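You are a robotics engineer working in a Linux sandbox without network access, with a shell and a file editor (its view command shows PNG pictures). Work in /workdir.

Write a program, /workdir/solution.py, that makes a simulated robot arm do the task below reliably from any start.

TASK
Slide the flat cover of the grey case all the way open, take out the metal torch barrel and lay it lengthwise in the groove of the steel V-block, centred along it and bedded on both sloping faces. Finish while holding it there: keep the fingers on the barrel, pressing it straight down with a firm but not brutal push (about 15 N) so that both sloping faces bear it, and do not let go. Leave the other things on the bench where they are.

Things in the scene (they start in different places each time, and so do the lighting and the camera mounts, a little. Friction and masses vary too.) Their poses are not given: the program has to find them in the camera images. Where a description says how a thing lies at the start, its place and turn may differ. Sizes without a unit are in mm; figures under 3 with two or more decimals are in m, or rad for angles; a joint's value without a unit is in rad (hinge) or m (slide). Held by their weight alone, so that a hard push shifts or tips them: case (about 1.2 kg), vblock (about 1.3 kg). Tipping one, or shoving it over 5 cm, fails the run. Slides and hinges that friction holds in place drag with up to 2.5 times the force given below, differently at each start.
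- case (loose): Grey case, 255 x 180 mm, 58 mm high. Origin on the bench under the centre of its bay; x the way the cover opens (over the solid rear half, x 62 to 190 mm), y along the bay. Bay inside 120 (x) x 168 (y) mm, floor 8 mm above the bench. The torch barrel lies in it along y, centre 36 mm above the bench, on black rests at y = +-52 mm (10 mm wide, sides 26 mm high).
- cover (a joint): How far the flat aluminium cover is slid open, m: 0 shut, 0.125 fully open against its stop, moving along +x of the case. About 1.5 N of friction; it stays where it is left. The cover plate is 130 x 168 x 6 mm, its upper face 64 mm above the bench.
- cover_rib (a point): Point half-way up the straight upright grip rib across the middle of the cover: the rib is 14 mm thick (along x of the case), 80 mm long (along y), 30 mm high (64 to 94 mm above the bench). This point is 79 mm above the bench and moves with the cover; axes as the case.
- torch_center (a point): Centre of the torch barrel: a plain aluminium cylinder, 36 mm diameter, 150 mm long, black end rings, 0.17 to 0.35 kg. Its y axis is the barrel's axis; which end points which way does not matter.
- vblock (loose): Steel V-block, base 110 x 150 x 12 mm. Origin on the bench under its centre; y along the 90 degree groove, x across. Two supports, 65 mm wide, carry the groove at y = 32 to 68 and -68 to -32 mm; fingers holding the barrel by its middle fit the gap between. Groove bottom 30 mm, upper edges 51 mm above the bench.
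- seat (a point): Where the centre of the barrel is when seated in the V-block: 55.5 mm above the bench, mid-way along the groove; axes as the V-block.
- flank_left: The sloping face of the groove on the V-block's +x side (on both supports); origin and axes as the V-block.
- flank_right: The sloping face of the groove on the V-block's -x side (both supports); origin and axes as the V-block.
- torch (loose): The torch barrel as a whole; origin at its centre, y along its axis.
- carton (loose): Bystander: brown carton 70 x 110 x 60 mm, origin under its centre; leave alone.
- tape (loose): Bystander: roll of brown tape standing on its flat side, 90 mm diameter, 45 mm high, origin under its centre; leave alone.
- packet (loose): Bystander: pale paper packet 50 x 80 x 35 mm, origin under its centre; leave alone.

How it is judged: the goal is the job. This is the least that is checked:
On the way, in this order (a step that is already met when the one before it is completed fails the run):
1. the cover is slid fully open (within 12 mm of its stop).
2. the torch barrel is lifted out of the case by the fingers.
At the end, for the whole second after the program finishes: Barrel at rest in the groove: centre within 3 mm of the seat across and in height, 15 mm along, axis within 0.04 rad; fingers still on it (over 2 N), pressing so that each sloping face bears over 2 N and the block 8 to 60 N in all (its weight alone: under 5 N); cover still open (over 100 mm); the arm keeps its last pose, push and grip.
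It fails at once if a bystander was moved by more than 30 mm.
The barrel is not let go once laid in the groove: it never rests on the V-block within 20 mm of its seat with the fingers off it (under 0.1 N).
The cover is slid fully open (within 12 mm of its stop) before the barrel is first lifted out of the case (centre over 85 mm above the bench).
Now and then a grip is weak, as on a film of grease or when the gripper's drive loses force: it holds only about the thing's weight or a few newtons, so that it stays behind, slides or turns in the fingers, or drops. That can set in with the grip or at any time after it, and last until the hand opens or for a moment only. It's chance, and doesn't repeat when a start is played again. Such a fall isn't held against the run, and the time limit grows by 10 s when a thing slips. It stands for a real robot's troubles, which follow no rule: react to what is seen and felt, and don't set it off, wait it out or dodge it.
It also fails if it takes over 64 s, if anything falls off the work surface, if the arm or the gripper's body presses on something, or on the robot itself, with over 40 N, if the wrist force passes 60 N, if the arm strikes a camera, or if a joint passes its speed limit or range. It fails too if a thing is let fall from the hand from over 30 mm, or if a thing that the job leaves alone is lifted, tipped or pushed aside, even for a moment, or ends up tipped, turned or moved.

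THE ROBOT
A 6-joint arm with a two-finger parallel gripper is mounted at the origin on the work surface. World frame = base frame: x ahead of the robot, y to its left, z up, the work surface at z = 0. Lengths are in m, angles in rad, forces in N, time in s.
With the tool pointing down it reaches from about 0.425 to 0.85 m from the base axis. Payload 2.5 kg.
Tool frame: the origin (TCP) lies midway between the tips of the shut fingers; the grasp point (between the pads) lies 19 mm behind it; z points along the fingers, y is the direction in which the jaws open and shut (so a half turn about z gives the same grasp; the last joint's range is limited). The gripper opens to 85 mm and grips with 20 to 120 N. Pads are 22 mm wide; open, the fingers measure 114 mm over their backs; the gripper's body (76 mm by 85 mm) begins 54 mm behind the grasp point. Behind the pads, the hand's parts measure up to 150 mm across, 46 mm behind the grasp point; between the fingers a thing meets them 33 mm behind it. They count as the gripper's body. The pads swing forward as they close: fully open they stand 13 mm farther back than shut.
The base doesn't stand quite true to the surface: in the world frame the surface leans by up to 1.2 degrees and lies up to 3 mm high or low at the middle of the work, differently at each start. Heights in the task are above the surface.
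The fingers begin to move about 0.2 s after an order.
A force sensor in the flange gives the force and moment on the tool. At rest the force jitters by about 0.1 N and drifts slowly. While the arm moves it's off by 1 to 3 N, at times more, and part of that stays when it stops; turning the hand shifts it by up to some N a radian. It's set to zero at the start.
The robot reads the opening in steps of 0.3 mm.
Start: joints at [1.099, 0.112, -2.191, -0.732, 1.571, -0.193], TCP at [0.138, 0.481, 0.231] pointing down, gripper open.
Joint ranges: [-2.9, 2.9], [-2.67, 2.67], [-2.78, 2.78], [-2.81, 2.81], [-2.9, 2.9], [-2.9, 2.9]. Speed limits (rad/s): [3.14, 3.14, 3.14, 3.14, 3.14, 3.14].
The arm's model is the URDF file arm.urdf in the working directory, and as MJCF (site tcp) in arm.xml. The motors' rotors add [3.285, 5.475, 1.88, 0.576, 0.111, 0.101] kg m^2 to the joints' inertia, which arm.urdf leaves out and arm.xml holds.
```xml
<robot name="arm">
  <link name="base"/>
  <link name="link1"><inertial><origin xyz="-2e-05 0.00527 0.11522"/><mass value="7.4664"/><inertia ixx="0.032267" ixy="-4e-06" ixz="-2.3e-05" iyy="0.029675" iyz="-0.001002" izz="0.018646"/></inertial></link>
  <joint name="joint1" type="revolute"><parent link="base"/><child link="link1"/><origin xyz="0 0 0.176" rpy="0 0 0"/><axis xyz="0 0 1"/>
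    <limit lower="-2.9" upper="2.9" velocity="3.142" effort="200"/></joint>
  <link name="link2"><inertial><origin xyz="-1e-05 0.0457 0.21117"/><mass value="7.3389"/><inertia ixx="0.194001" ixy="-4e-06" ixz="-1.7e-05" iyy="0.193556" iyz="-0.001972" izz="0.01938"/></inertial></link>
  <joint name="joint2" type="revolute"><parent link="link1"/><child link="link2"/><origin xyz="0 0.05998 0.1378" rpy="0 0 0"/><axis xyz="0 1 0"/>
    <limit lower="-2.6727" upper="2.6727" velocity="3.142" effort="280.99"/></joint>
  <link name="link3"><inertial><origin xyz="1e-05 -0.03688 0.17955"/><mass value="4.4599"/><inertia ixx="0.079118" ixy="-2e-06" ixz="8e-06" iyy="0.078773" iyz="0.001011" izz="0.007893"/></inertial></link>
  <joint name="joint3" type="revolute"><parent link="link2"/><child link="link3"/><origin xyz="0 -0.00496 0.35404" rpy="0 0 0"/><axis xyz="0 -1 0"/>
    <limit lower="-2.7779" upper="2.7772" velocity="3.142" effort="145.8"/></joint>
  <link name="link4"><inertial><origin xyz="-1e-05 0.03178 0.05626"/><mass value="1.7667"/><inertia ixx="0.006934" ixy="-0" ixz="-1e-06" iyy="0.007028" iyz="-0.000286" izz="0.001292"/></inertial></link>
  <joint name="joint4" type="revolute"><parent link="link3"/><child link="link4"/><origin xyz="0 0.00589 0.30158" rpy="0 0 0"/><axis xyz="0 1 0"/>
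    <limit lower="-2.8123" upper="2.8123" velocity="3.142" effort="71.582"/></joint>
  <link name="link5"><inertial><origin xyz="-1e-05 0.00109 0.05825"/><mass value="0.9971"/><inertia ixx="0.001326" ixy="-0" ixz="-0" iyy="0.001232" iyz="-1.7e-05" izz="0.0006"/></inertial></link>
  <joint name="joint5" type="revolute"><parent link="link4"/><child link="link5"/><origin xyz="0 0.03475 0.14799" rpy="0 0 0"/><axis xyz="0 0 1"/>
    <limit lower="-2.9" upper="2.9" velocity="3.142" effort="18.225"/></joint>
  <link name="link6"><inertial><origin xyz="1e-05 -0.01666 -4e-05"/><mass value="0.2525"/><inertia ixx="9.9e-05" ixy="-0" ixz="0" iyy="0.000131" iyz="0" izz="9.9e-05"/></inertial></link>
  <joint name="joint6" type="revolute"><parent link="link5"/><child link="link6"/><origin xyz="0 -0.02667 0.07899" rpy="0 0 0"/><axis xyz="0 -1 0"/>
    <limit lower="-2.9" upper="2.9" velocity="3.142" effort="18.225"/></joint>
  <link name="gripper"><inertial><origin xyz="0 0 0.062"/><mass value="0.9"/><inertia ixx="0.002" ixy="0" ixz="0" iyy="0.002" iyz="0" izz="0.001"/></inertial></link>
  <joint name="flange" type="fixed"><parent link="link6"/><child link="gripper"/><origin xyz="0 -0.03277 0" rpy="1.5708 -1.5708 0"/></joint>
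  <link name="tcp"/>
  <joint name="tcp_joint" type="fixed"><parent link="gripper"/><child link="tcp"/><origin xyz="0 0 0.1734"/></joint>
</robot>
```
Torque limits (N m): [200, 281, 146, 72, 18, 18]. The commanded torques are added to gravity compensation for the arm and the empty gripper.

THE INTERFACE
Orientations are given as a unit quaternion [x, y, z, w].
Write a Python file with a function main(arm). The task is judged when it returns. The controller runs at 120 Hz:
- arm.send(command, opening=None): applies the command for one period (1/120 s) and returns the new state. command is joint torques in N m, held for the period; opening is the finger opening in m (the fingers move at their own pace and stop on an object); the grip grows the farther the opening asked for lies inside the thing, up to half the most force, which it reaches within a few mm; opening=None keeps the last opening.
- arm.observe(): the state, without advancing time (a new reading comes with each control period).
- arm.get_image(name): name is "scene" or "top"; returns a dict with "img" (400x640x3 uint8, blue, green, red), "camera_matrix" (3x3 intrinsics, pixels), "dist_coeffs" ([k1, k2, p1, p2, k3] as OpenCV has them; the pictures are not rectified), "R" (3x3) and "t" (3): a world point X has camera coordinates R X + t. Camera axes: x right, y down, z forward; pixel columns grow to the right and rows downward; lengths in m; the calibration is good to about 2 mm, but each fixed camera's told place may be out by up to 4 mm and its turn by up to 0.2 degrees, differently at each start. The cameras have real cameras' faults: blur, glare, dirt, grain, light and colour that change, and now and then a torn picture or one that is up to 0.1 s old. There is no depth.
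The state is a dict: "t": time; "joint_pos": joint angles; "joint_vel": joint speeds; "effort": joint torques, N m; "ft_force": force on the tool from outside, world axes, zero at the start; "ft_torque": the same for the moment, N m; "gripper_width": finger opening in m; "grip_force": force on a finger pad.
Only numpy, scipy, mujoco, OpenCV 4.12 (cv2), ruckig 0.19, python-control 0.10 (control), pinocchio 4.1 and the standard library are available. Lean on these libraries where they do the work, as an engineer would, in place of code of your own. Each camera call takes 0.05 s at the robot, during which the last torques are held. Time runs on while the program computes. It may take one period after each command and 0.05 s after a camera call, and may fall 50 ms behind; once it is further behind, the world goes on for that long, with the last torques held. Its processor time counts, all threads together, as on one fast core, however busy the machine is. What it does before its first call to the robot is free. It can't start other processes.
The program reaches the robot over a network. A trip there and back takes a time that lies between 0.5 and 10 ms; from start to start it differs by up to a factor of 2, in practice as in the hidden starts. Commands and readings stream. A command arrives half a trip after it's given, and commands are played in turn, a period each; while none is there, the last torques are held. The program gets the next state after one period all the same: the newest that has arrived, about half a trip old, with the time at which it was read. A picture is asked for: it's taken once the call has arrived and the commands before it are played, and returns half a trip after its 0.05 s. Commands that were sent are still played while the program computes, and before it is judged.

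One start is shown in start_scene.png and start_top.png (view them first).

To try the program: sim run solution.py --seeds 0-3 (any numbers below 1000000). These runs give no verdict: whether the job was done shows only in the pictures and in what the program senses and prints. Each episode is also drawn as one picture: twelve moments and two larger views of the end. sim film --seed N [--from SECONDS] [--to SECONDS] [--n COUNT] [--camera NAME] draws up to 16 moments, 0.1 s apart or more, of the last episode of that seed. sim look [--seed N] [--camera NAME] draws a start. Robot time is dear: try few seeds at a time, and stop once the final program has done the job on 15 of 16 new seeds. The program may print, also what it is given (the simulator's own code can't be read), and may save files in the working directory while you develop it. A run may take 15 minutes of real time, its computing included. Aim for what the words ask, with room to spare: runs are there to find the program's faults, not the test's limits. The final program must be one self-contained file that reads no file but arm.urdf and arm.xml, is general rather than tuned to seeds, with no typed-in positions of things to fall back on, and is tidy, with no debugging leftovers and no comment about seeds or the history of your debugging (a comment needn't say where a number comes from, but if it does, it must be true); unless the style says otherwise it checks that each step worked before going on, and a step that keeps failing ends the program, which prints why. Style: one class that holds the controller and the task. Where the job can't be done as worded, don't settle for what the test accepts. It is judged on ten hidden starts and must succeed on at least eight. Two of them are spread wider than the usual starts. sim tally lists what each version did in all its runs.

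View /workdir/start_scene.png

View /workdir/start_top.png

```bash
cd /workdir; ls -la; cat arm.xml; sim --help; sim run --help; sim look --help; sim film --help; nproc; python --version
```

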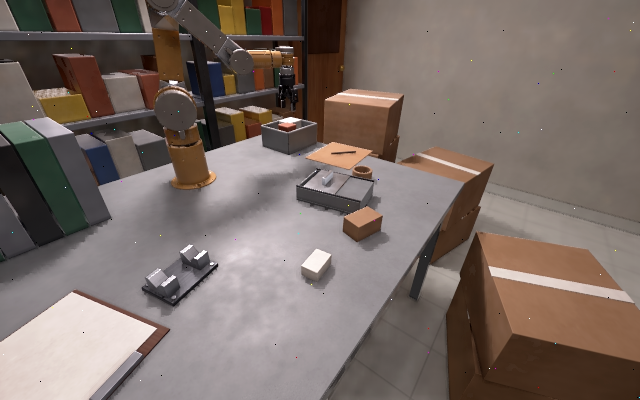

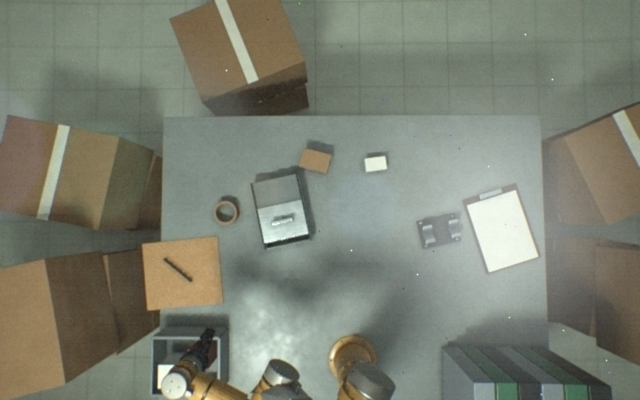

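```text
total 600
drwxr-xr-x  3 agent agent   4096 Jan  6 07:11 .
drwxr-xr-x 23 root  root    4096 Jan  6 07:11 ..
-rw-r--r--  1 agent agent   3065 Jan  1  1970 arm.urdf
-rw-r--r--  1 agent agent   2103 Jan  1  1970 arm.xml
drwxr-xr-x  2 agent agent   4096 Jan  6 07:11 pics
-rw-r--r--  1 agent agent 273391 Jan  1  1970 start_scene.png
-rw-r--r--  1 agent agent 316546 Jan  1  1970 start_top.png
<mujoco model="arm">
  <compiler angle="radian" eulerseq="XYZ"/>
  <worldbody>
    <body name="link1" pos="0 0 0.176" euler="0 0 0">
      <joint name="joint1" axis="0 0 1" range="-2.9 2.9" armature="3.28"/>
      <inertial pos="-2e-05 0.00527 0.11522" mass="7.4664" fullinertia="0.032267 0.029675 0.018646 -4e-06 -2.3e-05 -0.001002"/>
      <body name="link2" pos="0 0.05998 0.1378" euler="0 0 0">
        <joint name="joint2" axis="0 1 0" range="-2.6727 2.6727" armature="5.47"/>
        <inertial pos="-1e-05 0.0457 0.21117" mass="7.3389" fullinertia="0.194001 0.193556 0.01938 -4e-06 -1.7e-05 -0.001972"/>
        <body name="link3" pos="0 -0.00496 0.35404" euler="0 0 0">
          <joint name="joint3" axis="0 -1 0" range="-2.7779 2.7772" armature="1.88"/>
          <inertial pos="1e-05 -0.03688 0.17955" mass="4.4599" fullinertia="0.079118 0.078773 0.007893 -2e-06 8e-06 0.001011"/>
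          <body name="link4" pos="0 0.00589 0.30158" euler="0 0 0">
            <joint name="joint4" axis="0 1 0" range="-2.8123 2.8123" armature="0.576"/>
            <inertial pos="-1e-05 0.03178 0.05626" mass="1.7667" fullinertia="0.006934 0.007028 0.001292 -0 -1e-06 -0.000286"/>
            <body name="link5" pos="0 0.03475 0.14799" euler="0 0 0">
              <joint name="joint5" axis="0 0 1" range="-2.9 2.9" armature="0.111"/>
              <inertial pos="-1e-05 0.00109 0.05825" mass="0.9971" fullinertia="0.001326 0.001232 0.0006 -0 -0 -1.7e-05"/>
              <body name="link6" pos="0 -0.02667 0.07899" euler="0 0 0">
                <joint name="joint6" axis="0 -1 0" range="-2.9 2.9" armature="0.101"/>
                <inertial pos="1e-05 -0.01666 -4e-05" mass="0.2525" fullinertia="9.9e-05 0.000131 9.9e-05 -0 0 0"/>
                <body name="gripper" pos="0 -0.03277 0" euler="1.5708 -1.5708 0">
                  <inertial pos="0 0 0.062" mass="0.9" diaginertia="0.002 0.002 0.001"/>
                  <site name="tcp" pos="0 0 0.1734"/>
                </body>
              </body>
            </body>
          </body>
        </body>
      </body>
    </body>
  </worldbody>
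</mujoco>usage: sim [-h] {run,look,film,tally} ...

positional arguments:
  {run,look,film,tally}

options:
  -h, --help            show this help message and exit
usage: sim run [-h] [--seeds SEEDS] [--film] program

positional arguments:
  program

options:
  -h, --help     show this help message and exit
  --seeds SEEDS
  --film
usage: sim look [-h] [--seed SEED] [--camera CAMERA]

options:
  -h, --help       show this help message and exit
  --seed SEED
  --camera CAMERA
usage: sim film [-h] [--seed SEED] [--from START] [--to STOP] [--n N]
                [--camera CAMERA]

options:
  -h, --help       show this help message and exit
  --seed SEED
  --from START
  --to STOP
  --n N
  --camera CAMERA
4
Python 3.13.15
```

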